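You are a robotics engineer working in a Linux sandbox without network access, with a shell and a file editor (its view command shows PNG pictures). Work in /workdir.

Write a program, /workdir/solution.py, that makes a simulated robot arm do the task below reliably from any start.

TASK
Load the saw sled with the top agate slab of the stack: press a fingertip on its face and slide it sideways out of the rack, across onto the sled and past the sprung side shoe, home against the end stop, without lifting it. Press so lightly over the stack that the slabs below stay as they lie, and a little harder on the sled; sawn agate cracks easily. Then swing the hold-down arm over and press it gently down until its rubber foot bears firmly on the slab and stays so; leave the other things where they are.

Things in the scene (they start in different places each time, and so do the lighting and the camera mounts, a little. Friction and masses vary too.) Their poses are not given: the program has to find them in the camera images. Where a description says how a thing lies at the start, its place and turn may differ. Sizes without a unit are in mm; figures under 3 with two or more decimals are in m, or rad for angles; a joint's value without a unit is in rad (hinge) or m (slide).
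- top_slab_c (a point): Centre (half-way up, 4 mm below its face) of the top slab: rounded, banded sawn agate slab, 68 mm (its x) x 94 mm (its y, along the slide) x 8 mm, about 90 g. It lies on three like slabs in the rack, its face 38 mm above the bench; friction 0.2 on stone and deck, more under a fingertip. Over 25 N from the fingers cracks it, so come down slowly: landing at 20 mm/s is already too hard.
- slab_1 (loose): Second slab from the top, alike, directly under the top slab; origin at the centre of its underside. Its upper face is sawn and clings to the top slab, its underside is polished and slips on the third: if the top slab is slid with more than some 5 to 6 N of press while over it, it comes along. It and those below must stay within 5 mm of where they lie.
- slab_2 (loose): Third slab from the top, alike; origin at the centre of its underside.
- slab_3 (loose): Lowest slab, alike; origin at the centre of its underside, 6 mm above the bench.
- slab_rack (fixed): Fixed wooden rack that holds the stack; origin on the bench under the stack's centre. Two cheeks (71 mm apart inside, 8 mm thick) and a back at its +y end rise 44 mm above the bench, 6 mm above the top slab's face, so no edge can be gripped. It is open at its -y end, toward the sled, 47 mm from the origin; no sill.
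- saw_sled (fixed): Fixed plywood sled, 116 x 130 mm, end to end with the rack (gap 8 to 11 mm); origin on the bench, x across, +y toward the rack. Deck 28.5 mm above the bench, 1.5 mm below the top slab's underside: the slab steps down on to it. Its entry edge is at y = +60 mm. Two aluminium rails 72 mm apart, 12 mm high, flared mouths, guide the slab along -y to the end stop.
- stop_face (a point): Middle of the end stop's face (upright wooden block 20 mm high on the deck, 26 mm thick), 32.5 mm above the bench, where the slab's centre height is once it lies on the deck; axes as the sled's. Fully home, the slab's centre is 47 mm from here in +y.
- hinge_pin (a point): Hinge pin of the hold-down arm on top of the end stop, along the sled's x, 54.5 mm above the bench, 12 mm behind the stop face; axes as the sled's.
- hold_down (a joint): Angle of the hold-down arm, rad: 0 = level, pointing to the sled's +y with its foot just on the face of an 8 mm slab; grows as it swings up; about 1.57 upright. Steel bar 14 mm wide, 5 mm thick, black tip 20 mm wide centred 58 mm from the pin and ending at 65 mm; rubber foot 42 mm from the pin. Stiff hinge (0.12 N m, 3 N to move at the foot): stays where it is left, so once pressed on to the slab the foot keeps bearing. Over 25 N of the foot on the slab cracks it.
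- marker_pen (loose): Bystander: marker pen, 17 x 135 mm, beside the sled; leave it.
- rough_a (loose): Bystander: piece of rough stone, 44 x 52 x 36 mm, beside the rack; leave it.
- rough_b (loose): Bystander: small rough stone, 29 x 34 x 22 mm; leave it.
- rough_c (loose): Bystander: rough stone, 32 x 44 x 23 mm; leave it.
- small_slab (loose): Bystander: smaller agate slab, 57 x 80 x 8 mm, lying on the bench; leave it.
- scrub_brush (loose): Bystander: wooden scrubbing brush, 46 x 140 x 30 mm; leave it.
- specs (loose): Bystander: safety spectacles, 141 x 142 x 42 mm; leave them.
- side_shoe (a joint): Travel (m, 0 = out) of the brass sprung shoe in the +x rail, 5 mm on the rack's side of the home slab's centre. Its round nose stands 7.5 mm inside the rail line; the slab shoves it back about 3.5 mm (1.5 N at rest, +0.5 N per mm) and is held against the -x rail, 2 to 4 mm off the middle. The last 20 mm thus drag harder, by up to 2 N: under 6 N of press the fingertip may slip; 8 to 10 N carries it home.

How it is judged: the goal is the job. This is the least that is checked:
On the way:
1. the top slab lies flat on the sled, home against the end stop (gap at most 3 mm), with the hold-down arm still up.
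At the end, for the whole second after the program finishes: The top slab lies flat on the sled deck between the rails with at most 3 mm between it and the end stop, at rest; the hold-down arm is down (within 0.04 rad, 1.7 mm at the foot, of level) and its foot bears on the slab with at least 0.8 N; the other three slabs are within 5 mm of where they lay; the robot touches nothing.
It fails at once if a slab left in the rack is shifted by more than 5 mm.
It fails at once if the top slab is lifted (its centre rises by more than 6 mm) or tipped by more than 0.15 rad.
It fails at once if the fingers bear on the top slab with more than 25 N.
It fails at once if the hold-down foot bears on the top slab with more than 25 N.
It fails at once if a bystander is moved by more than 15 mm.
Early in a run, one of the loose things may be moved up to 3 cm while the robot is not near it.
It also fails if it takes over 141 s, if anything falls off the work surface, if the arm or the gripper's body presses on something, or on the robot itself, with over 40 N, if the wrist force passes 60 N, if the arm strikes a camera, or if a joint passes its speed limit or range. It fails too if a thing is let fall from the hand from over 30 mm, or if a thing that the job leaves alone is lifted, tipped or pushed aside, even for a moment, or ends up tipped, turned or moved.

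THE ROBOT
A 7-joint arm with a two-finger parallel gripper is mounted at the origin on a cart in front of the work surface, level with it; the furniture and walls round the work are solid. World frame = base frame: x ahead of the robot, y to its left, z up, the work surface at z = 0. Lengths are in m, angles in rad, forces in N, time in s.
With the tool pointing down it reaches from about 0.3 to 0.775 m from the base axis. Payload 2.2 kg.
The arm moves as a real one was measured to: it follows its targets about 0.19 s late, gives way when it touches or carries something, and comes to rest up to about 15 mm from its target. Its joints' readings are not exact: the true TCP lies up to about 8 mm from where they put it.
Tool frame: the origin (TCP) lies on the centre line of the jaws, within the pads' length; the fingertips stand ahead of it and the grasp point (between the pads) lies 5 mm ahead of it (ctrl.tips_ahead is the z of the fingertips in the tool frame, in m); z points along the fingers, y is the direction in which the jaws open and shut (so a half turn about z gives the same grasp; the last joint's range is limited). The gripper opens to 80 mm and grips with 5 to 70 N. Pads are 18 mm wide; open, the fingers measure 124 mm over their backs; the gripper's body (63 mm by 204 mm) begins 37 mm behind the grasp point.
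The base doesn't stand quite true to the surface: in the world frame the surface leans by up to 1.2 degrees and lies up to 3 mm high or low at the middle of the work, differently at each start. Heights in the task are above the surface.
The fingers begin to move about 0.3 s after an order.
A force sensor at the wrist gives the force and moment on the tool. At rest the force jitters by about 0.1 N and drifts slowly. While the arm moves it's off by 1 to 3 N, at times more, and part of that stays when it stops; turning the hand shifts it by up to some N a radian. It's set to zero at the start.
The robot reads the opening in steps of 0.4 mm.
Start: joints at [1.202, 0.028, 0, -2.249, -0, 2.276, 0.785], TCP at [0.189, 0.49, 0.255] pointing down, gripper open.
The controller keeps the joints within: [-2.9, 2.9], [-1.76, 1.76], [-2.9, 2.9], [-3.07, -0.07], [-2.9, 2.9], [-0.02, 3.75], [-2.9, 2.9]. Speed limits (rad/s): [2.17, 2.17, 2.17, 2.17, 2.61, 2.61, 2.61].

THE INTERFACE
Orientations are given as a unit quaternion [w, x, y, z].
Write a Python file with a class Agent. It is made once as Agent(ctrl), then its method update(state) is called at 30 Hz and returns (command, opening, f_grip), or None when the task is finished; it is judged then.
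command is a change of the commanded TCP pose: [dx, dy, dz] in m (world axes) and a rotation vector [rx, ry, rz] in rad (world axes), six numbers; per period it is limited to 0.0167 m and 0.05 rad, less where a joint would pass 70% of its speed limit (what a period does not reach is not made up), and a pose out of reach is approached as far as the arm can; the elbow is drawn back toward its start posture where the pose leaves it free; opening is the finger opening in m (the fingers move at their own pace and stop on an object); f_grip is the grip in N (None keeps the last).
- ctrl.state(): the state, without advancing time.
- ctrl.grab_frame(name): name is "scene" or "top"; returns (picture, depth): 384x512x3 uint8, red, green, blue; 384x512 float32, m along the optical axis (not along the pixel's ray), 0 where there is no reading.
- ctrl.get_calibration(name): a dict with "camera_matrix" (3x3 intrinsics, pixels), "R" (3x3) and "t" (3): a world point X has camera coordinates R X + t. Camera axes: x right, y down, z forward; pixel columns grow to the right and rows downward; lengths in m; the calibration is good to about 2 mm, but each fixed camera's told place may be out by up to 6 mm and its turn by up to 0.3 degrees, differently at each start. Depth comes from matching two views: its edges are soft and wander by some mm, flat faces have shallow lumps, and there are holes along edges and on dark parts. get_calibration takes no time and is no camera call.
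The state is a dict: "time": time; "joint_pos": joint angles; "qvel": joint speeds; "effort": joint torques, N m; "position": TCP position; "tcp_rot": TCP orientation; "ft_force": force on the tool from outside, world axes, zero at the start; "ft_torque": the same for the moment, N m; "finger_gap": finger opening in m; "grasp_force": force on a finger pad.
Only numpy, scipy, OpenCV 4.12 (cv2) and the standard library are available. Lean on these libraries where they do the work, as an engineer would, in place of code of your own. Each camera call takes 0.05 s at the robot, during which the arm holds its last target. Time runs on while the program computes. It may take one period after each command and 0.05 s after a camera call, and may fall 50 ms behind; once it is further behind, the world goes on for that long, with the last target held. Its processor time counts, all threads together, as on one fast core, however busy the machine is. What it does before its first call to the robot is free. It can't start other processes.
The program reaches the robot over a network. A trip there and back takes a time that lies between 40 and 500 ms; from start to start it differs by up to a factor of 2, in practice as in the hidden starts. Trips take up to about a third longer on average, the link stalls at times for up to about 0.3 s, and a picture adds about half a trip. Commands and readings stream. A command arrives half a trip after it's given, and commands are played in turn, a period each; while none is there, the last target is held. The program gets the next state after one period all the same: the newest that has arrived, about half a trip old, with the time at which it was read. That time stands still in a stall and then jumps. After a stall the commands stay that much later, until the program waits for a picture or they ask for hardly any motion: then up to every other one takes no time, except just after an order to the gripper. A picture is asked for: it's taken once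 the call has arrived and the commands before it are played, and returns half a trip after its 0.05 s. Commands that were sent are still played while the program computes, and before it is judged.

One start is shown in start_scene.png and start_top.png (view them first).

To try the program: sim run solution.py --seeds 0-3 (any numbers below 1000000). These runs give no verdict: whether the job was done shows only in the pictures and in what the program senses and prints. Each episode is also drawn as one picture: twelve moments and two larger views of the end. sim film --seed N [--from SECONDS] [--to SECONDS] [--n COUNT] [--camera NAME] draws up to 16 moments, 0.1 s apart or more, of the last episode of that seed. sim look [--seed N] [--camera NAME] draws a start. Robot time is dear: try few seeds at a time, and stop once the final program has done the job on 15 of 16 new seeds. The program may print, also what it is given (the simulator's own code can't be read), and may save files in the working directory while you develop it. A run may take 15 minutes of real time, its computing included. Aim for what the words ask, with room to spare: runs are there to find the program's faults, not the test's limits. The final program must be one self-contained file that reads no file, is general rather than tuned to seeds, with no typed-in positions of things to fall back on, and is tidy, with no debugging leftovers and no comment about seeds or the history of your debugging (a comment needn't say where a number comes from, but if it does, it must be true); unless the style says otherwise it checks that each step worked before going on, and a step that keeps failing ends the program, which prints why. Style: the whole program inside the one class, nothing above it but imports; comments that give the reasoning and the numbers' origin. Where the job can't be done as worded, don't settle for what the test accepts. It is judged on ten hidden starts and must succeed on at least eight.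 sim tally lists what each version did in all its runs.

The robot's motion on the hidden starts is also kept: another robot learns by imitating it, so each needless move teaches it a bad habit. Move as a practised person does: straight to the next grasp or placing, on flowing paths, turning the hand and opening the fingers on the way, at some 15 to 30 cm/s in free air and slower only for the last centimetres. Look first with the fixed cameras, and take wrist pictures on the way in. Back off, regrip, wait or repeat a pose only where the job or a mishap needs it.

View /workdir/start_scene.png

View /workdir/start_top.png

```bash
cd /workdir; ls -la; sim --help; sim run --help; sim look --help; sim film --help; nproc; python -V; python -c "import matplotlib"
```

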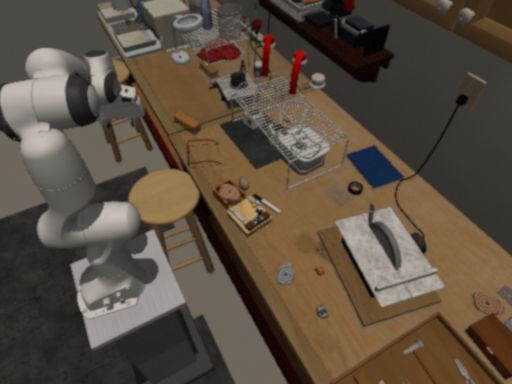

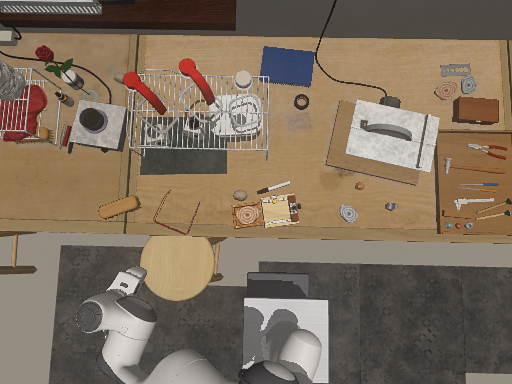

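```text
total 576
drwxr-xr-x  3 agent agent   4096 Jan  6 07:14 .
drwxr-xr-x 23 root  root    4096 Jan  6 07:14 ..
drwxr-xr-x  2 agent agent   4096 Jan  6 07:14 pics
-rw-r--r--  1 agent agent 267821 Jan  1  1970 start_scene.png
-rw-r--r--  1 agent agent 304473 Jan  1  1970 start_top.png
usage: sim [-h] {run,look,film,tally} ...

positional arguments:
  {run,look,film,tally}

options:
  -h, --help            show this help message and exit
usage: sim run [-h] [--seeds SEEDS] [--film] program

positional arguments:
  program

options:
  -h, --help     show this help message and exit
  --seeds SEEDS
  --film
usage: sim look [-h] [--seed SEED] [--camera CAMERA]

options:
  -h, --help       show this help message and exit
  --seed SEED
  --camera CAMERA
usage: sim film [-h] [--seed SEED] [--from START] [--to STOP] [--n N]
                [--camera CAMERA]

options:
  -h, --help       show this help message and exit
  --seed SEED
  --from START
  --to STOP
  --n N
  --camera CAMERA
4
Python 3.13.15
Traceback (most recent call last):
  File "<string>", line 1, in <module>
    import matplotlib
ModuleNotFoundError: No module named 'matplotlib'
```

```bash
cd /workdir; mkdir -p data; cat > grab.py <<'E'
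import numpy as np, pickle, os, time
class Agent:
    def __init__(s, ctrl):
        s.c=ctrl
        d={'state':ctrl.state(),'tips':ctrl.tips_ahead}
        for n in ('top','scene'):
            d[n+'_cal']=ctrl.get_calibration(n)
            d[n]=[]
            for i in range(3):
                d[n].append(ctrl.grab_frame(n)); print(ctrl.state()['time'])
        print([a for a in dir(ctrl) if not a.startswith('_')], d['tips'], d['state'], d['top_cal'], d['scene_cal'])
        pickle.dump(d,open('/workdir/data/g_%d.pkl'%(time.time()*1000),'wb'))
    def update(s,st): return None
E
time sim run grab.py --seeds 0-3; ls data pics
```

```text
seed 0: ran (4.25 s)
  peaks (forces smoothed over 0.04 s; joint_speed as a share of its limit): {'wrist_N': 0.03, 'joint_speed': 0.0}
  printed:
    0.3417
    0.8333
    1.3417
    1.8333
    2.3
    2.8083
    ['Unreachable', 'get_calibration', 'grab_frame', 'state', 'tips_ahead'] 0.0136 {'time': 0.0, 'joint_pos': array([ 1.20188723e+00,  2.66293334e-02, -8.27452011e-04, -2.24816499e+00,
           -8.88277554e-06,  2.27650849e+00,  7.85424050e-01]), 'qvel': array([-0.00271084, -0.00105903, -0.00204185, -0.00015941,  0.00130864,
            0.00376378,  0.00038451]), 'effort': array([-4.27720414e-02, -2.91807453e+01,  7.57888575e-02,  2.05589208e+01,
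            4.65700066e-01,  2.18347184e+00, -4.19127154e-03]), 'position': array([0.189846  , 0.48984244, 0.25557713]), 'tcp_rot': array([-4.72453009e-04,  8.25041925e-01,  5.65070869e-01,  7.15258603e-04]), 'ft_force': array([0., 0., 0.]), 'ft_torque': array([-0.00225132, -0.00145624, -0.00338634]), 'grasp_force': 0.0, 'finger_gap': 0.08055} {'camera_matrix': array([[350.78958038,   0.        , 258.56007701],
           [  0.        , 350.78958038, 192.54476393],
           [  0.        ,   0.        ,   1.        ]]), 'R': array([[ 0.00264584, -0.99995474, -0.00913915],
           [-0.99237781, -0.00149959, -0.12322353],
           [ 0.12320425,  0.00939552, -0.99233686]]), 't': array([0.12391929, 0.56608153, 1.31035761])} {'camera_matrix': array([[364.05313505,   0.        , 255.08976971],
           [  0.        , 364.05313505, 188.72762773],
           [  0.        ,   0.        ,   1.        ]]), 'R': array([[ 0.86885085, -0.49424373, -0.02865887],
           [-0.38958396, -0.64685019, -0.65559833],
           [ 0.30548737,  0.58078221, -0.75456577]]), 't': array([-0.41401395,  0.31412319,  1.19691938])}
seed 1: ran (4.68 s)
  peaks (forces smoothed over 0.04 s; joint_speed as a share of its limit): {'wrist_N': 0.03, 'joint_speed': 0.0}
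  printed:
    0.3917
    0.9667
    1.5167
    2.0917
    2.6417
    3.2083
    ['Unreachable', 'get_calibration', 'grab_frame', 'state', 'tips_ahead'] 0.0136 {'time': 0.0, 'joint_pos': array([ 1.20190255e+00,  2.66548249e-02, -8.62335112e-04, -2.24817870e+00,
           -4.86448919e-06,  2.27655709e+00,  7.85393551e-01]), 'qvel': array([-2.31434481e-03, -6.70313589e-05,  2.73852357e-03,  2.19881006e-03,
            1.46310309e-03,  1.76621055e-03,  1.24211143e-03]), 'effort': array([-3.69336701e-01, -2.87620729e+01, -2.26479642e-01,  2.07803075e+01,
            5.07636248e-01,  2.22786772e+00, -5.34973183e-03]), 'position': array([0.18985623, 0.48984132, 0.25556208]), 'tcp_rot': array([-4.75962483e-04,  8.25039564e-01,  5.65074309e-01,  7.18553519e-04]), 'ft_force': array([0., 0., 0.]), 'ft_torque': array([ 0.00334167, -0.0076456 ,  0.00226203]), 'grasp_force': 0.0, 'finger_gap': 0.08055} {'camera_matrix': array([[350.78958038,   0.        , 258.56007701],
           [  0.        , 350.78958038, 192.54476393],
           [  0.        ,   0.        ,   1.        ]]), 'R': array([[-0.01913505, -0.99979786,  0.00617101],
           [-0.99639985,  0.01855943, -0.0827217 ],
           [ 0.08259045, -0.00773167, -0.99655358]]), 't': array([0.11813788, 0.53118808, 1.32743195])} {'camera_matrix': array([[364.05313505,   0.        , 255.08976971],
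           [  0.        , 364.05313505, 188.72762773],
           [  0.        ,   0.        ,   1.        ]]), 'R': array([[ 0.87131948, -0.49045074, -0.01613816],
           [-0.38329403, -0.65967657, -0.64646153],
           [ 0.30641157,  0.56946018, -0.76277588]]), 't': array([-0.43928161,  0.33905344,  1.1817143 ])}
seed 2: ran (5.7 s)
  peaks (forces smoothed over 0.04 s; joint_speed as a share of its limit): {'wrist_N': 0.04, 'joint_speed': 0.0}
  printed:
    0.5083
    1.225
    1.9583
    2.7167
    3.425
    4.175
    ['Unreachable', 'get_calibration', 'grab_frame', 'state', 'tips_ahead'] 0.0136 {'time': 0.0, 'joint_pos': array([ 1.20192340e+00,  2.66412816e-02, -8.38017956e-04, -2.24816695e+00,
           -2.09978841e-05,  2.27656089e+00,  7.85403960e-01]), 'qvel': array([ 0.00168311,  0.00066018,  0.00161166, -0.00253965,  0.00102609,
            0.00069525,  0.0003545 ]), 'effort': array([  0.0376497 , -29.26403151,   0.11802124,  20.51619356,
             0.47298534,   2.17864808,  -0.04253215]), 'position': array([0.18983788, 0.48985532, 0.25557463]), 'tcp_rot': array([-4.79404626e-04,  8.25026780e-01,  5.65092952e-01,  7.33826193e-04]), 'ft_force': array([0., 0., 0.]), 'ft_torque': array([ 0.00084159,  0.00439063, -0.0023913 ]), 'grasp_force': 0.0, 'finger_gap': 0.08055} {'camera_matrix': array([[350.78958038,   0.        , 258.56007701],
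           [  0.        , 350.78958038, 192.54476393],
           [  0.        ,   0.        ,   1.        ]]), 'R': array([[-0.02922174, -0.99936709, -0.02028565],
           [-0.99191685,  0.03149894, -0.1229178 ],
           [ 0.12347898,  0.0165298 , -0.99220951]]), 't': array([0.12947466, 0.54578491, 1.33208839])} {'camera_matrix': array([[364.05313505,   0.        , 255.08976971],
           [  0.        , 364.05313505, 188.72762773],
           [  0.        ,   0.        ,   1.        ]]), 'R': array([[ 0.87693987, -0.4805991 , -0.00098435],
           [-0.36259239, -0.66026823, -0.65770253],
           [ 0.3154413 ,  0.57712249, -0.75327712]]), 't': array([-0.42959614,  0.29938503,  1.19760933])}
seed 3: ran (5.3 s)
  peaks (forces smoothed over 0.04 s; joint_speed as a share of its limit): {'wrist_N': 0.03, 'joint_speed': 0.0}
  printed:
    0.4583
    1.125
    1.8083
    2.4667
    3.15
    3.7917
    ['Unreachable', 'get_calibration', 'grab_frame', 'state', 'tips_ahead'] 0.0136 {'time': 0.0, 'joint_pos': array([ 1.20190827e+00,  2.66379844e-02, -8.86577313e-04, -2.24817017e+00,
            1.45519410e-05,  2.27654085e+00,  7.85408770e-01]), 'qvel': array([ 2.62719208e-04,  1.72872125e-03, -3.52022776e-04, -1.60663998e-03,
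            1.94644025e-05, -1.86365412e-03, -8.08130619e-05]), 'effort': array([ 6.09935016e-01, -2.92088100e+01,  6.58993325e-01,  2.04994199e+01,
            4.67134498e-01,  2.20106342e+00,  1.97766773e-03]), 'position': array([0.18986402, 0.4898397 , 0.25557319]), 'tcp_rot': array([-4.84381012e-04,  8.25052645e-01,  5.65055203e-01,  7.18319981e-04]), 'ft_force': array([0., 0., 0.]), 'ft_torque': array([-0.00222403, -0.0030918 , -0.0047279 ]), 'grasp_force': 0.0, 'finger_gap': 0.08055} {'camera_matrix': array([[350.78958038,   0.        , 258.56007701],
           [  0.        , 350.78958038, 192.54476393],
           [  0.        ,   0.        ,   1.        ]]), 'R': array([[-0.01231706, -0.99987497, -0.00991623],
           [-0.9919164 ,  0.01347037, -0.12617612],
           [ 0.12629392,  0.00828196, -0.99195829]]), 't': array([0.11938881, 0.54332161, 1.32290219])} {'camera_matrix': array([[364.05313505,   0.        , 255.08976971],
           [  0.        , 364.05313505, 188.72762773],
           [  0.        ,   0.        ,   1.        ]]), 'R': array([[ 0.8911269 , -0.45253496,  0.03324085],
           [-0.31950409, -0.67780507, -0.66219138],
           [ 0.32219556,  0.57947597, -0.7485971 ]]), 't': array([-0.43218162,  0.29990289,  1.18559397])}
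4 run
data:
g_1799219668808.pkl
g_1799219669243.pkl
g_1799219669447.pkl
g_1799219669656.pkl

pics:

real	0m10.458s
user	0m0.019s
sys	0m0.007s
```

```bash
cd /workdir; cat > view.py <<'E'
import numpy as np, pickle, glob, cv2,sys
def cloud(dep,cal):
    K=cal['camera_matrix'];v,u=np.indices(dep.shape)
    P=np.stack([(u-K[0,2])/K[0,0]*dep,(v-K[1,2])/K[1,1]*dep,dep],-1)
    return (P-cal['t'])@cal['R']
if __name__=='__main__':
  rows=[]
  for f in sorted(glob.glob('data/g_*.pkl'))[:4]:
    d=pickle.load(open(f,'rb'));row=[]
    for n,(u0,v0) in (('top',(205,150)),('scene',(185,155))):
        im,dep=d[n][0];P=cloud(dep,d[n+'_cal'])
        z=cv2.applyColorMap(np.clip((P[...,2]+.01)/.08*255,0,255).astype(np.uint8),cv2.COLORMAP_TURBO);z[dep==0]=0
        for a in (im[...,::-1],z):
            row.append(cv2.resize(a[v0:v0+90,u0:u0+120],None,fx=4,fy=4,interpolation=cv2.INTER_NEAREST))
        print(np.nanstd(np.array([x[1] for x in d[n]])[:,v0:v0+40,u0+80:u0+120],0).mean(), np.array([x[0] for x in d[n]]).std(0).mean())
    rows.append(np.hstack(row))
  cv2.imwrite('v.png',np.vstack(rows))
E
python view.py; sim look --seed 1; sim look --seed 2 --camera xx; ls pics
```

View /workdir/v.png

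```text
0.013704907 0.671482421929389
0.04046065 0.511157031517736
0.014504457 0.6990272764845111
0.075291485 0.535155380651701
0.012610492 0.6742854632841232
0.063221104 0.5461058531401473
0.00936704 0.6893246225241975
0.043473497 0.5398390171021628
picture: /workdir/pics/look_1.png
look_1.png
refused: cameras: scene, top
```

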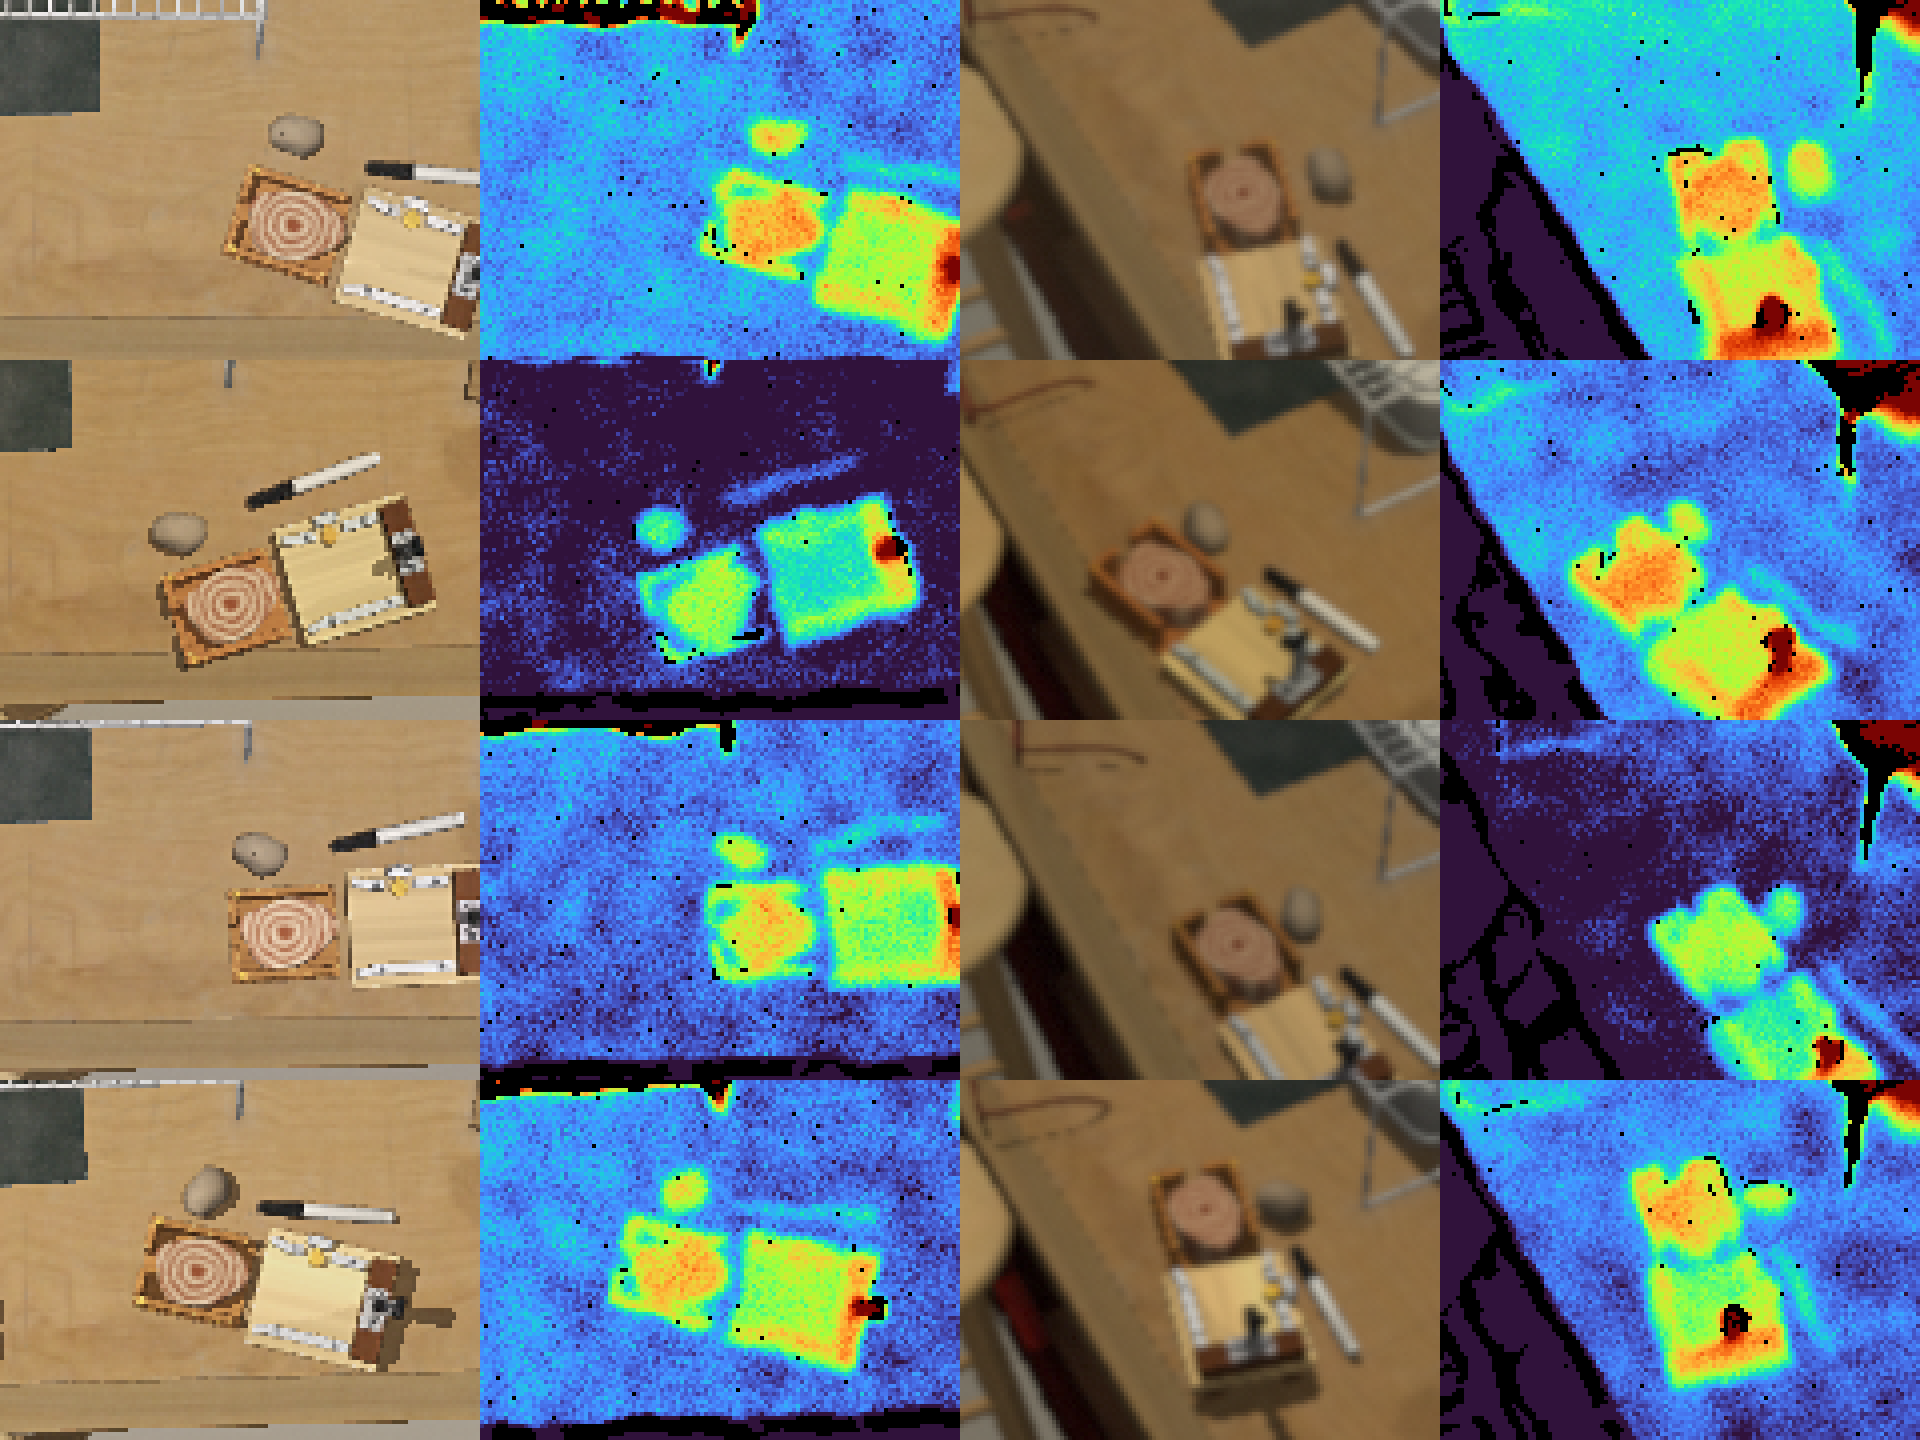

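```bash
cd /workdir; cat > v2.py <<'E'
import numpy as np, pickle, glob, cv2
rows=[]
fs=sorted(glob.glob('data/g_*.pkl'))
for f,(a,b) in zip(fs,[((255,180),(225,180)),((240,180),(215,185)),((255,180),(235,185)),((232,180),(220,165))]):
    d=pickle.load(open(f,'rb'));row=[]
    for n,(u0,v0) in (('top',a),('scene',b)):
        im=np.mean([x[0] for x in d[n]],0)
        c=im[v0:v0+(60),u0:u0+85,::-1]; 
        if n=='scene': c=im[v0:v0+75,u0-10:u0+75,::-1]*1.5
        else: c=im[v0-5:v0+70,u0:u0+85,::-1]
        row.append(cv2.resize(np.clip(c,0,255).astype(np.uint8),None,fx=6,fy=6,interpolation=cv2.INTER_CUBIC))
    rows.append(np.hstack(row))
cv2.imwrite('v.png',np.vstack([np.hstack(rows[:2]),np.hstack(rows[2:])]))
E
python v2.py
```

View /workdir/v.png

View /workdir/pics/look_1.png

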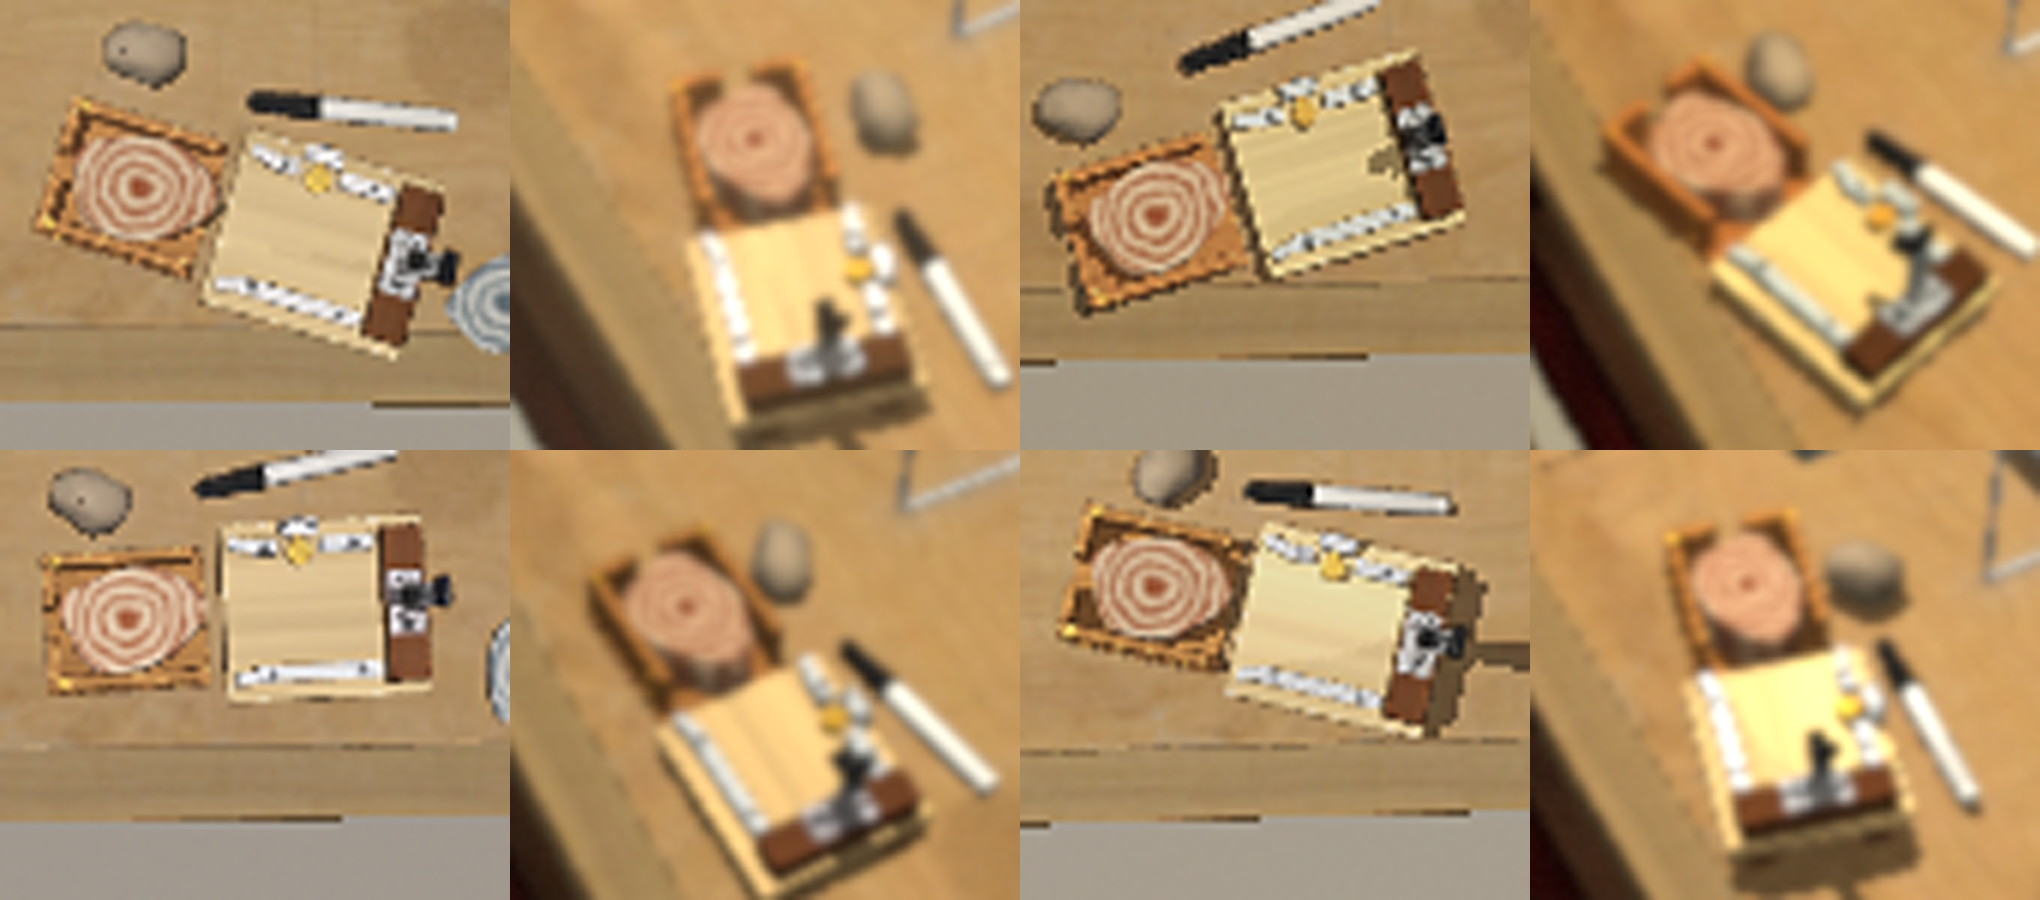

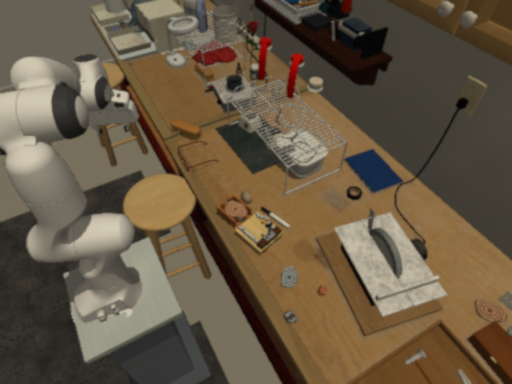

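```bash
cd /workdir; cat > p1.py <<'E'
import numpy as np, pickle, glob, cv2, time
from view import cloud
from scipy import ndimage
def coarse(dep,cal):
    P=cloud(dep,cal)[dep>0]
    P=P[(P[:,0]>.25)&(P[:,0]<.85)&(abs(P[:,1])<.6)&(P[:,2]>-.05)&(P[:,2]<.2)]
    A=np.c_[P[:,:2],np.ones(len(P))];c=np.array([0,0,np.median(P[:,2])])
    for tol in (.015,.008,.005,.005):
        k=abs(P[:,2]-A@c)<tol;c=np.linalg.lstsq(A[k],P[k,2],rcond=None)[0]
    h=np.clip(P[:,2]-A@c,0,.06);g=.004
    ij=((P[:,:2]-[.15,-.7])/g).round().astype(int)
    S=np.zeros((200,350),np.float32);N=S.copy();np.add.at(S,tuple(ij.T),h);np.add.at(N,tuple(ij.T),1)
    H=cv2.GaussianBlur(S,(0,0),.8)/(cv2.GaussianBlur(N,(0,0),.8)+1e-2)
    best=[]
    X,Y=(np.indices((75,75))-37)*g
    for a in np.radians(np.arange(0,360,4)):
        x=np.cos(a)*X+np.sin(a)*Y;y=-np.sin(a)*X+np.cos(a)*Y+.05
        T=np.zeros_like(X,np.float32)
        for x0,x1,y0,y1,z in [(-58,58,-70,60,28.5),(36,46,-44,55,40),(-46,-36,-44,55,40),(-50,50,-70,-44,48.5),(-8,8,-64,-48,60),(-43,43,70,172,36)]:
            T[(x>x0/1e3)&(x<x1/1e3)&(y>y0/1e3)&(y<y1/1e3)]=z/1e3
        M=((abs(x)<.07)&(y>-.085)&(y<.185)).astype(np.float32)
        r=cv2.matchTemplate(H,T,cv2.TM_SQDIFF,mask=M)/M.sum();i,j=np.unravel_index(r.argmin(),r.shape)
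        p=np.array([.15,-.7])+(np.array([i,j])+37)*g-.05*np.array([-np.sin(a),np.cos(a)])
        best.append((r[i,j]**.5,*p,a))
    best=np.array(best);b=best[best[:,0].argmin()]
    print(c.round(4),b.round(4),best[np.cos(best[:,3]-b[3])<0,0].min())
    return b[1:]
def ortho(im,cal,pose,z,s=.0005):
    x,y=np.meshgrid(np.arange(.08,-.08,-s),np.arange(.19,-.1,-s),indexing='ij');a=pose[2]
    W=np.stack([pose[0]+np.cos(a)*x-np.sin(a)*y,pose[1]+np.sin(a)*x+np.cos(a)*y,z+0*x],-1)
    C=(W@cal['R'].T+cal['t'])@cal['camera_matrix'].T
    return cv2.remap(im,(C[...,0]/C[...,2]).astype('f4'),(C[...,1]/C[...,2]).astype('f4'),cv2.INTER_CUBIC)
if __name__=='__main__':
  rows=[]
  for f in sorted(glob.glob('data/g_*.pkl')):
    d=pickle.load(open(f,'rb'));t=time.time();p=coarse(d['top'][0][1],d['top_cal']);print(time.time()-t)
    rows.append(np.hstack([ortho(d[n][0][0],d[n+'_cal'],p,.038)[...,::-1] for n in('top','scene')]))
  cv2.imwrite('v.png',np.vstack(rows))
E
python p1.py
```

View /workdir/v.png

```text
[0.0031 0.0112 0.0027] [ 0.0103  0.4802 -0.0601  6.0039] 0.01629062555730343
0.31383275985717773
[-0.0162  0.0028 -0.0021] [ 0.0103  0.4958 -0.0201  0.2793] 0.01607159525156021
0.3025023937225342
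[ 0.0215  0.0015 -0.0111] [ 0.0107  0.51   -0.074   0.    ] 0.01610233634710312
0.3235790729522705
[ 0.0079  0.0148 -0.003 ] [0.01   0.5036 0.0151 6.0737] 0.01607177034020424
0.3307359218597412
```

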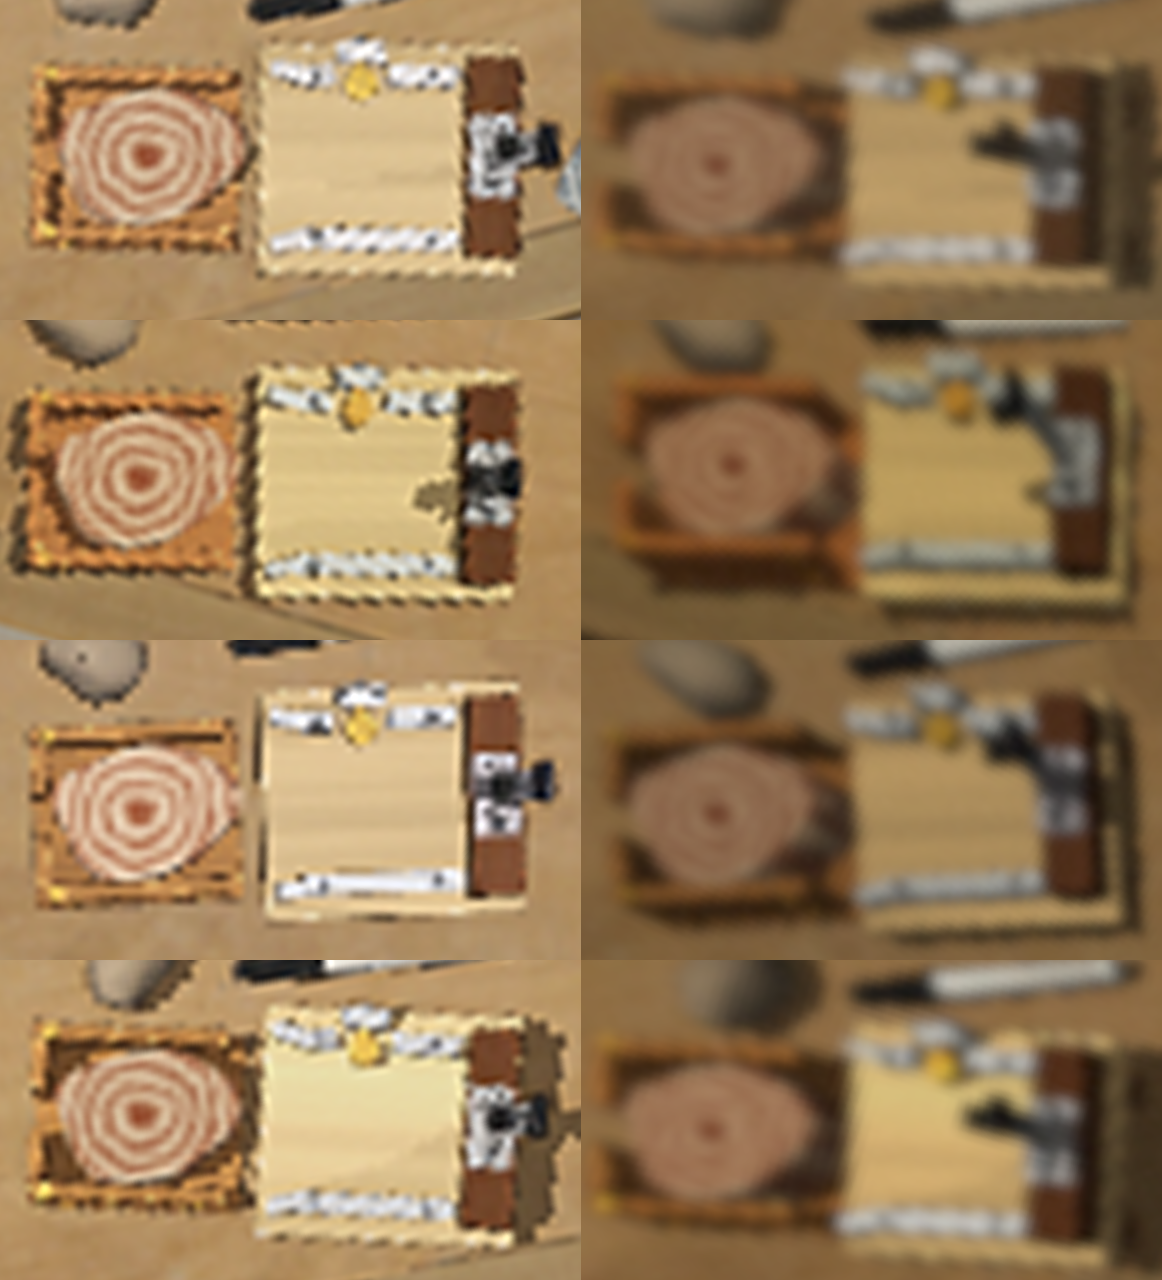

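```bash
cd /workdir; cat > p2.py <<'E'
import numpy as np, pickle, glob, cv2, time
from p1 import coarse, ortho
from scipy.optimize import least_squares
from scipy.special import expit
def rays(cal,uv):
    o=-cal['R'].T@cal['t']; d=np.c_[uv,np.ones(len(uv))]@np.linalg.inv(cal['camera_matrix']).T@cal['R']
    return o,d/d[:,2:]
def fit(im,cal,p0,soft,G=None,dbg=False):
    v,u=np.indices(im.shape[:2]);uv=np.c_[u.ravel(),v.ravel()]
    o,d=rays(cal,uv)
    def loc(d,p,z):
        w=o[:2]+d[:,:2]*(z/1e3-o[2])-p[:2];c,s=np.cos(p[2]),np.sin(p[2])
        return 1e3*(c*w[:,0]+s*w[:,1]),1e3*(c*w[:,1]-s*w[:,0])
    x,y=loc(d,p0,35);k=(abs(x)<66)&(y>-78)&(y<180);d=d[k];uv=uv[k];col=im.reshape(-1,3)[k].astype(float)
    col=np.log(col+20)*100 if 0 else col
    def res(q,out=False):
        p=p0+q[:3]*[.001,.001,.01]
        def box(x0,x1,y0,y1,z):
            x,y=loc(d,p,z);return expit(np.minimum(x-x0,x1-x)/soft)*expit(np.minimum(y-y0,y1-y)/soft)
        def oval(cx,cy,a,b,z):
            x,y=loc(d,p,z);return expit((1-np.hypot((x-cx)/a,(y-cy)/b))*a/soft)
        sx,sy=q[3],116.5+q[4]
        L=[box(-58,58,-70,60,14),box(-58,58,-70,60,28.5),box(-43.5+sx,43.5+sx,sy-47,sy+57,41),oval(sx,sy,34,47,38),
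           box(-47,-36,-41,55,38)+box(36,47,-41,55,38)+box(47,56,-3,19,38),oval(36.5,8,8,8,40),box(-50,50,-70,-44,38),box(-50,50,-70,-44,48.5),box(-20,20,-67,-45,52),
           box(-8,8,-64,-48,70),box(-9,9,-70,-45,100)]
        W=[];free=np.ones(len(d))
        for m in L[::-1]: m=np.minimum(m,1);W.append(m*free);free=free*(1-m)
        W=np.array(W+[free]).T
        fitc=W@np.linalg.solve(W.T@W+1e-3*np.eye(W.shape[1]),W.T@col)
        if out:return fitc
        return (fitc-col).ravel()
    r=least_squares(res,np.zeros(5),loss='soft_l1',f_scale=15,x_scale=3,diff_step=None,max_nfev=25,xtol=1e-2)
    p=p0+r.x[:3]*[.001,.001,.01]
    m=im.copy();m[uv[:,1],uv[:,0]]=np.clip(res(r.x,True),0,255)
    return p,r.x[3:],m,r.nfev,np.std(r.fun)/col.std(0).mean()
if __name__=='__main__':
  rows=[];np.set_printoptions(precision=4,suppress=True)
  for f in sorted(glob.glob('data/g_*.pkl')):
    d=pickle.load(open(f,'rb'));p0=coarse(d['top'][0][1],d['top_cal']);row=[]
    for n,s in(('top',1.2),('scene',1.8)):
        t=time.time();p,q,m,nf,e=fit(d[n][0][0],d[n+'_cal'],p0,s);print(n,p,q,nf,e,time.time()-t)
        row+=[ortho(a,d[n+'_cal'],p,.038,.0006)[...,::-1] for a in(d[n][0][0],m)]
    rows.append(np.hstack(row))
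  cv2.imwrite('v.png',np.vstack(rows))
E
python p2.py
```

View /workdir/v.png

```text
[0.0031 0.0112 0.0027] [ 0.0103  0.4802 -0.0601  6.0039] 0.01629062555730343
top [ 0.482  -0.0588  5.9956] [-2.5135 -2.4648] 7 0.553360828603268 0.06931447982788086
scene [ 0.4769 -0.0593  5.9997] [-1.9916  0.7104] 7 0.4361674644059369 0.06408548355102539
[-0.0162  0.0028 -0.0021] [ 0.0103  0.4958 -0.0201  0.2793] 0.01607159525156021
top [ 0.493  -0.0165  0.2689] [-0.1625 -1.4018] 16 0.6285471034829554 0.14261198043823242
scene [ 0.499  -0.0254  0.2664] [1.2853 0.4384] 6 0.4842559248375354 0.05536150932312012
[ 0.0215  0.0015 -0.0111] [ 0.0107  0.51   -0.074   0.    ] 0.01610233634710312
top [ 0.51   -0.0735  0.0315] [-3.7247  0.688 ] 7 0.6068470083774646 0.06302022933959961
scene [ 0.5074 -0.0756  0.0493] [-1.3162  1.3401] 12 0.475834760991601 0.09222960472106934
[ 0.0079  0.0148 -0.003 ] [0.01   0.5036 0.0151 6.0737] 0.01607177034020424
top [0.5019 0.0165 6.0194] [-5.2743 -5.1454] 9 0.5814629576902811 0.08073687553405762
scene [0.4945 0.0175 6.0243] [-3.379   5.5723] 7 0.48613589381231587 0.060030460357666016
```

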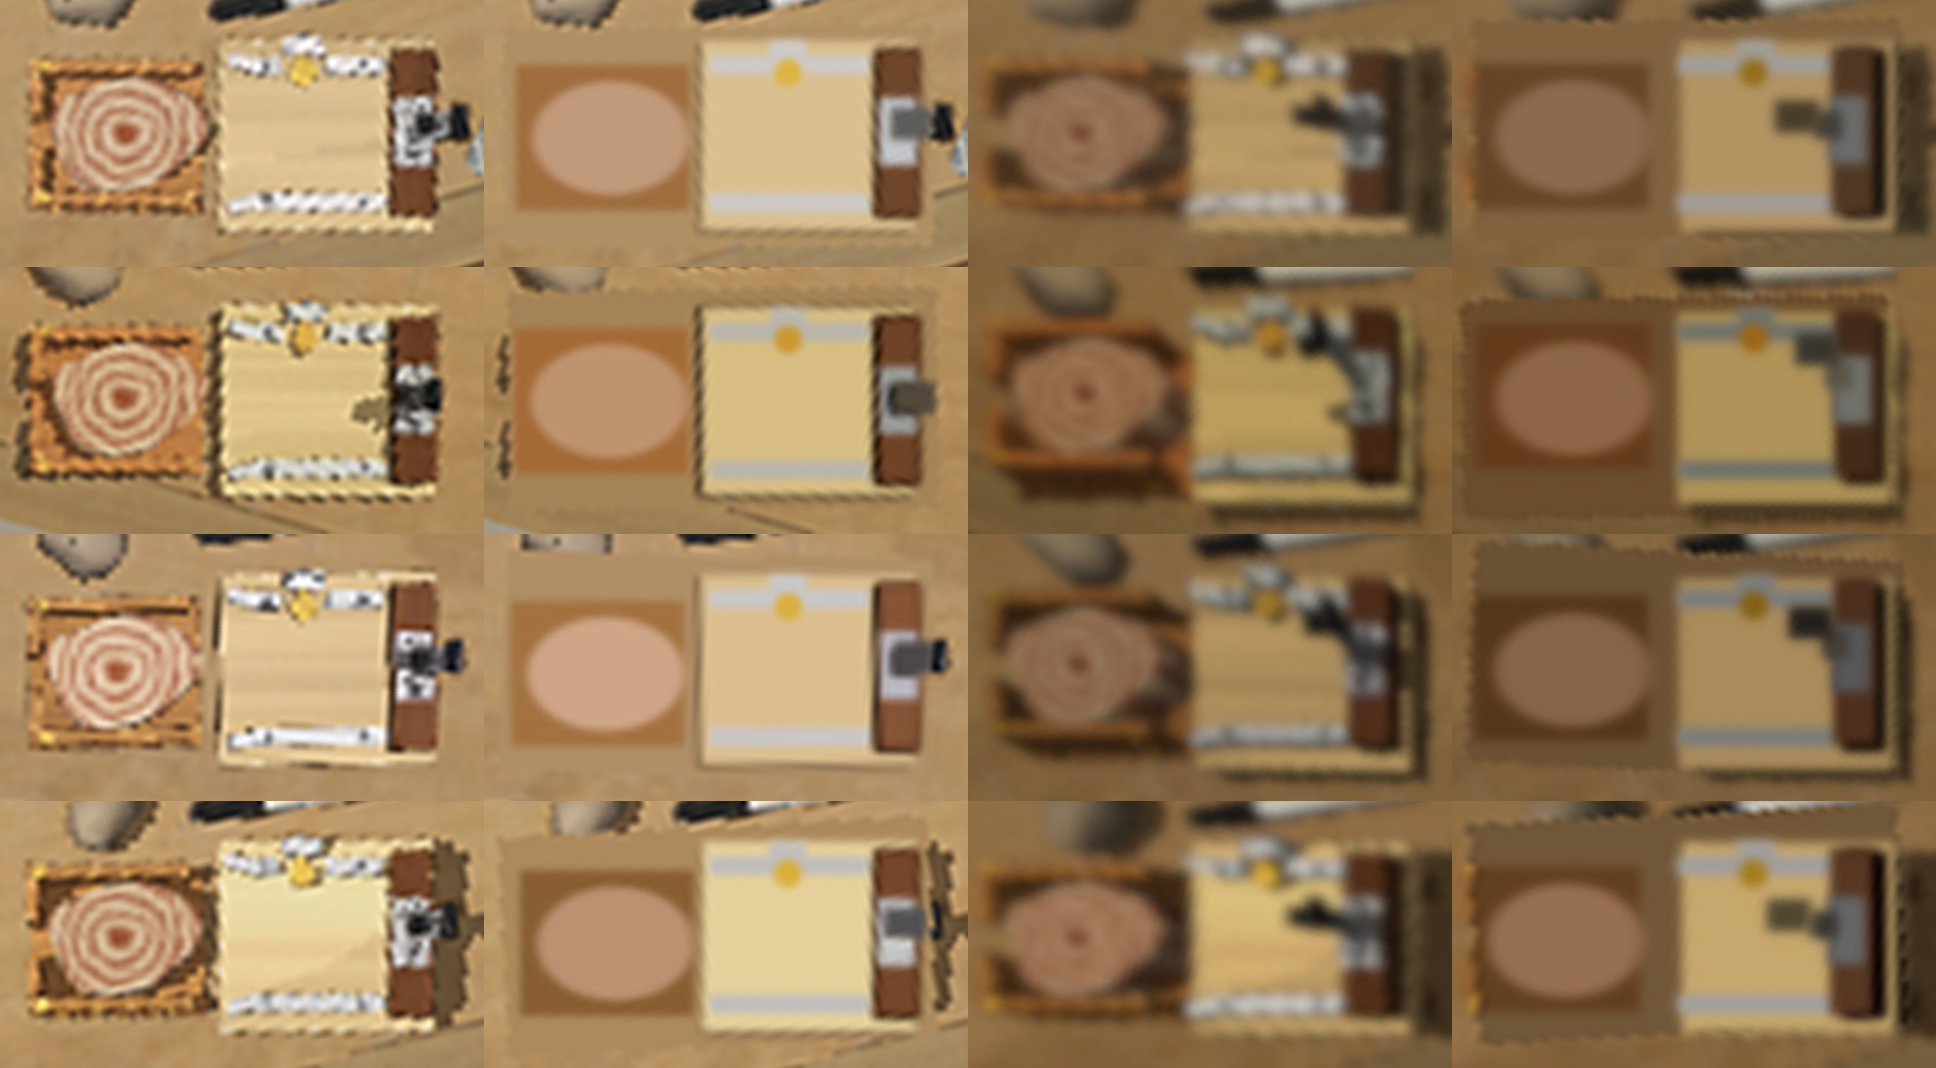

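```bash
cd /workdir; python - <<'E'
src=open('p1.py').read();a=src[src.index('def coarse'):src.index('def ortho')]
src=open('view.py').read();b=src[src.index('def cloud'):src.index("if __name")]
src=open('p2.py').read();c=src[src.index('def rays'):src.index("if __name")]
open('lib.txt','w').write('''import numpy as np, pickle, cv2, time
from scipy.optimize import least_squares
from scipy.special import expit
from scipy.spatial.transform import Rotation as Rot
'''+a+b+c)
E
cat > e1.txt <<'E'
class Agent:
    def __init__(s,ctrl):
        s.c=ctrl;s.st=ctrl.state();s.log=[];s.pics=[];s.tag='start'
        s.cmd=s.st['position'].copy();s.R=Rot.from_quat(np.roll(s.st['tcp_rot'],-1));s.g=s.run();s.open=0.
        s.cal={n:ctrl.get_calibration(n) for n in('top','scene')}
    def pic(s,n):
        f=s.c.grab_frame(n);s.pics.append((n,s.tag,f,s.c.state()));return f
    def update(s,st):
        s.st=st;s.log.append((s.tag,s.cmd.copy(),st))
        try: p,R=next(s.g)
        except StopIteration:
            pickle.dump(dict(log=s.log,pics=s.pics,cal=s.cal,pose=s.pose,poses=s.poses),open('/workdir/data/e_%d.pkl'%(time.time()*1000),'wb'));return None
        d=np.r_[p-s.cmd,(R*s.R.inv()).as_rotvec()];s.cmd=p.copy();s.R=R
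        return d,s.open,20
    def W(s,x,y,z):
        a=s.pose[2];return np.array([s.pose[0]+np.cos(a)*x-np.sin(a)*y,s.pose[1]+np.sin(a)*x+np.cos(a)*y,z+.0136])
    def move(s,p,T,R=None):
        p0=s.cmd.copy();R0=s.R;rv=((R or R0)*R0.inv()).as_rotvec();n=int(T*30)
        for i in range(1,n+1):
            u=i/n;u=u**3*(10-15*u+6*u*u);yield p0+(p-p0)*u,Rot.from_rotvec(rv*u)*R0
    def wait(s,T):
        for i in range(int(T*30)):yield s.cmd,s.R
    def lin(s,v,T):
        for i in range(int(T*30)):yield s.cmd+v/30,s.R
    def run(s):
        a=s.pic('top');b=s.pic('scene');p0=coarse(a[1],s.cal['top'])
        s.poses=[fit(a[0],s.cal['top'],p0,1.2)[0],fit(b[0],s.cal['scene'],p0,1.8)[0]];s.pose=np.mean(s.poses,0)
        R=Rot.from_euler('z',s.pose[2]+np.pi/2)*Rot.from_euler('x',np.pi)
        s.tag='go';yield from s.move(s.W(0,.125,.075),3,R);yield from s.wait(1)
        s.tag='hover';s.pic('scene');s.pic('top');yield from s.wait(.5)
        ey=s.W(0,1,0)-s.W(0,0,0);ez=np.array([0,0,1.])
        s.tag='airdown';yield from s.lin(-.004*ez,2);yield from s.wait(1)
        s.tag='airslide';yield from s.lin(-.015*ey,5);yield from s.wait(1.5)
        s.tag='back';yield from s.move(s.W(0,.125,.067),1);yield from s.wait(1)
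        s.cmd0=s.cmd.copy();e=s.W(0,.125,0)-s.st['position'];e[2]=0
        yield from s.move(s.cmd+e,.5);yield from s.wait(1)
        s.tag='down';F=[]
        for i in range(400):
            F.append(s.st['ft_force'][2])
            if i>40 and np.mean(F[-2:])-np.mean(F[-30:-10])>1.2:break
            yield s.cmd-ez*.004/30,s.R
        f0=np.mean(F[-30:-10]);print('f0',f0)
        s.tag='hold';yield from s.wait(1.5);s.pic('scene')
        s.tag='slide';y0=s.st['position']@ey
        for i in range(600):
            tr=y0-s.st['position']@ey;f=s.st['ft_force'][2]-f0
            want=3.2 if tr<.09 else 9
            if tr>.125 or (y0-s.cmd@ey)>.145:break
            yield s.cmd+(-ey*(.01 if tr<.09 else .005)*(i>45)+ez*np.clip(.0005*(f-want),-.003,.003))/30,s.R
        s.tag='end';yield from s.wait(1.5);s.pic('scene')
        s.tag='up';yield from s.lin(.01*ez+.005*ey,1.5);yield from s.move(s.cmd+.03*ez+.01*ey,1);yield from s.wait(1);s.pic('scene')
E
cat lib.txt e1.txt > e1.py; sim run e1.py --seeds 0; ls pics data
```

```text
seed 0: ran (55.38 s, 0.57 s of it while the program computed)
  peaks (forces smoothed over 0.04 s; joint_speed as a share of its limit): {'wrist_N': 10.05, 'joint_speed': 0.35}
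  printed:
    [0.0031 0.0112 0.0027] [ 0.0103  0.4802 -0.0601  6.0039] 0.01629062555730343
    f0 0.6966792238512728
seed 0 drawn, picture: /workdir/pics/film_5_0.png
1 run
data:
e_1799219843532.pkl
g_1799219668808.pkl
g_1799219669243.pkl
g_1799219669447.pkl
g_1799219669656.pkl

pics:
film_5_0.png
look_1.png
```

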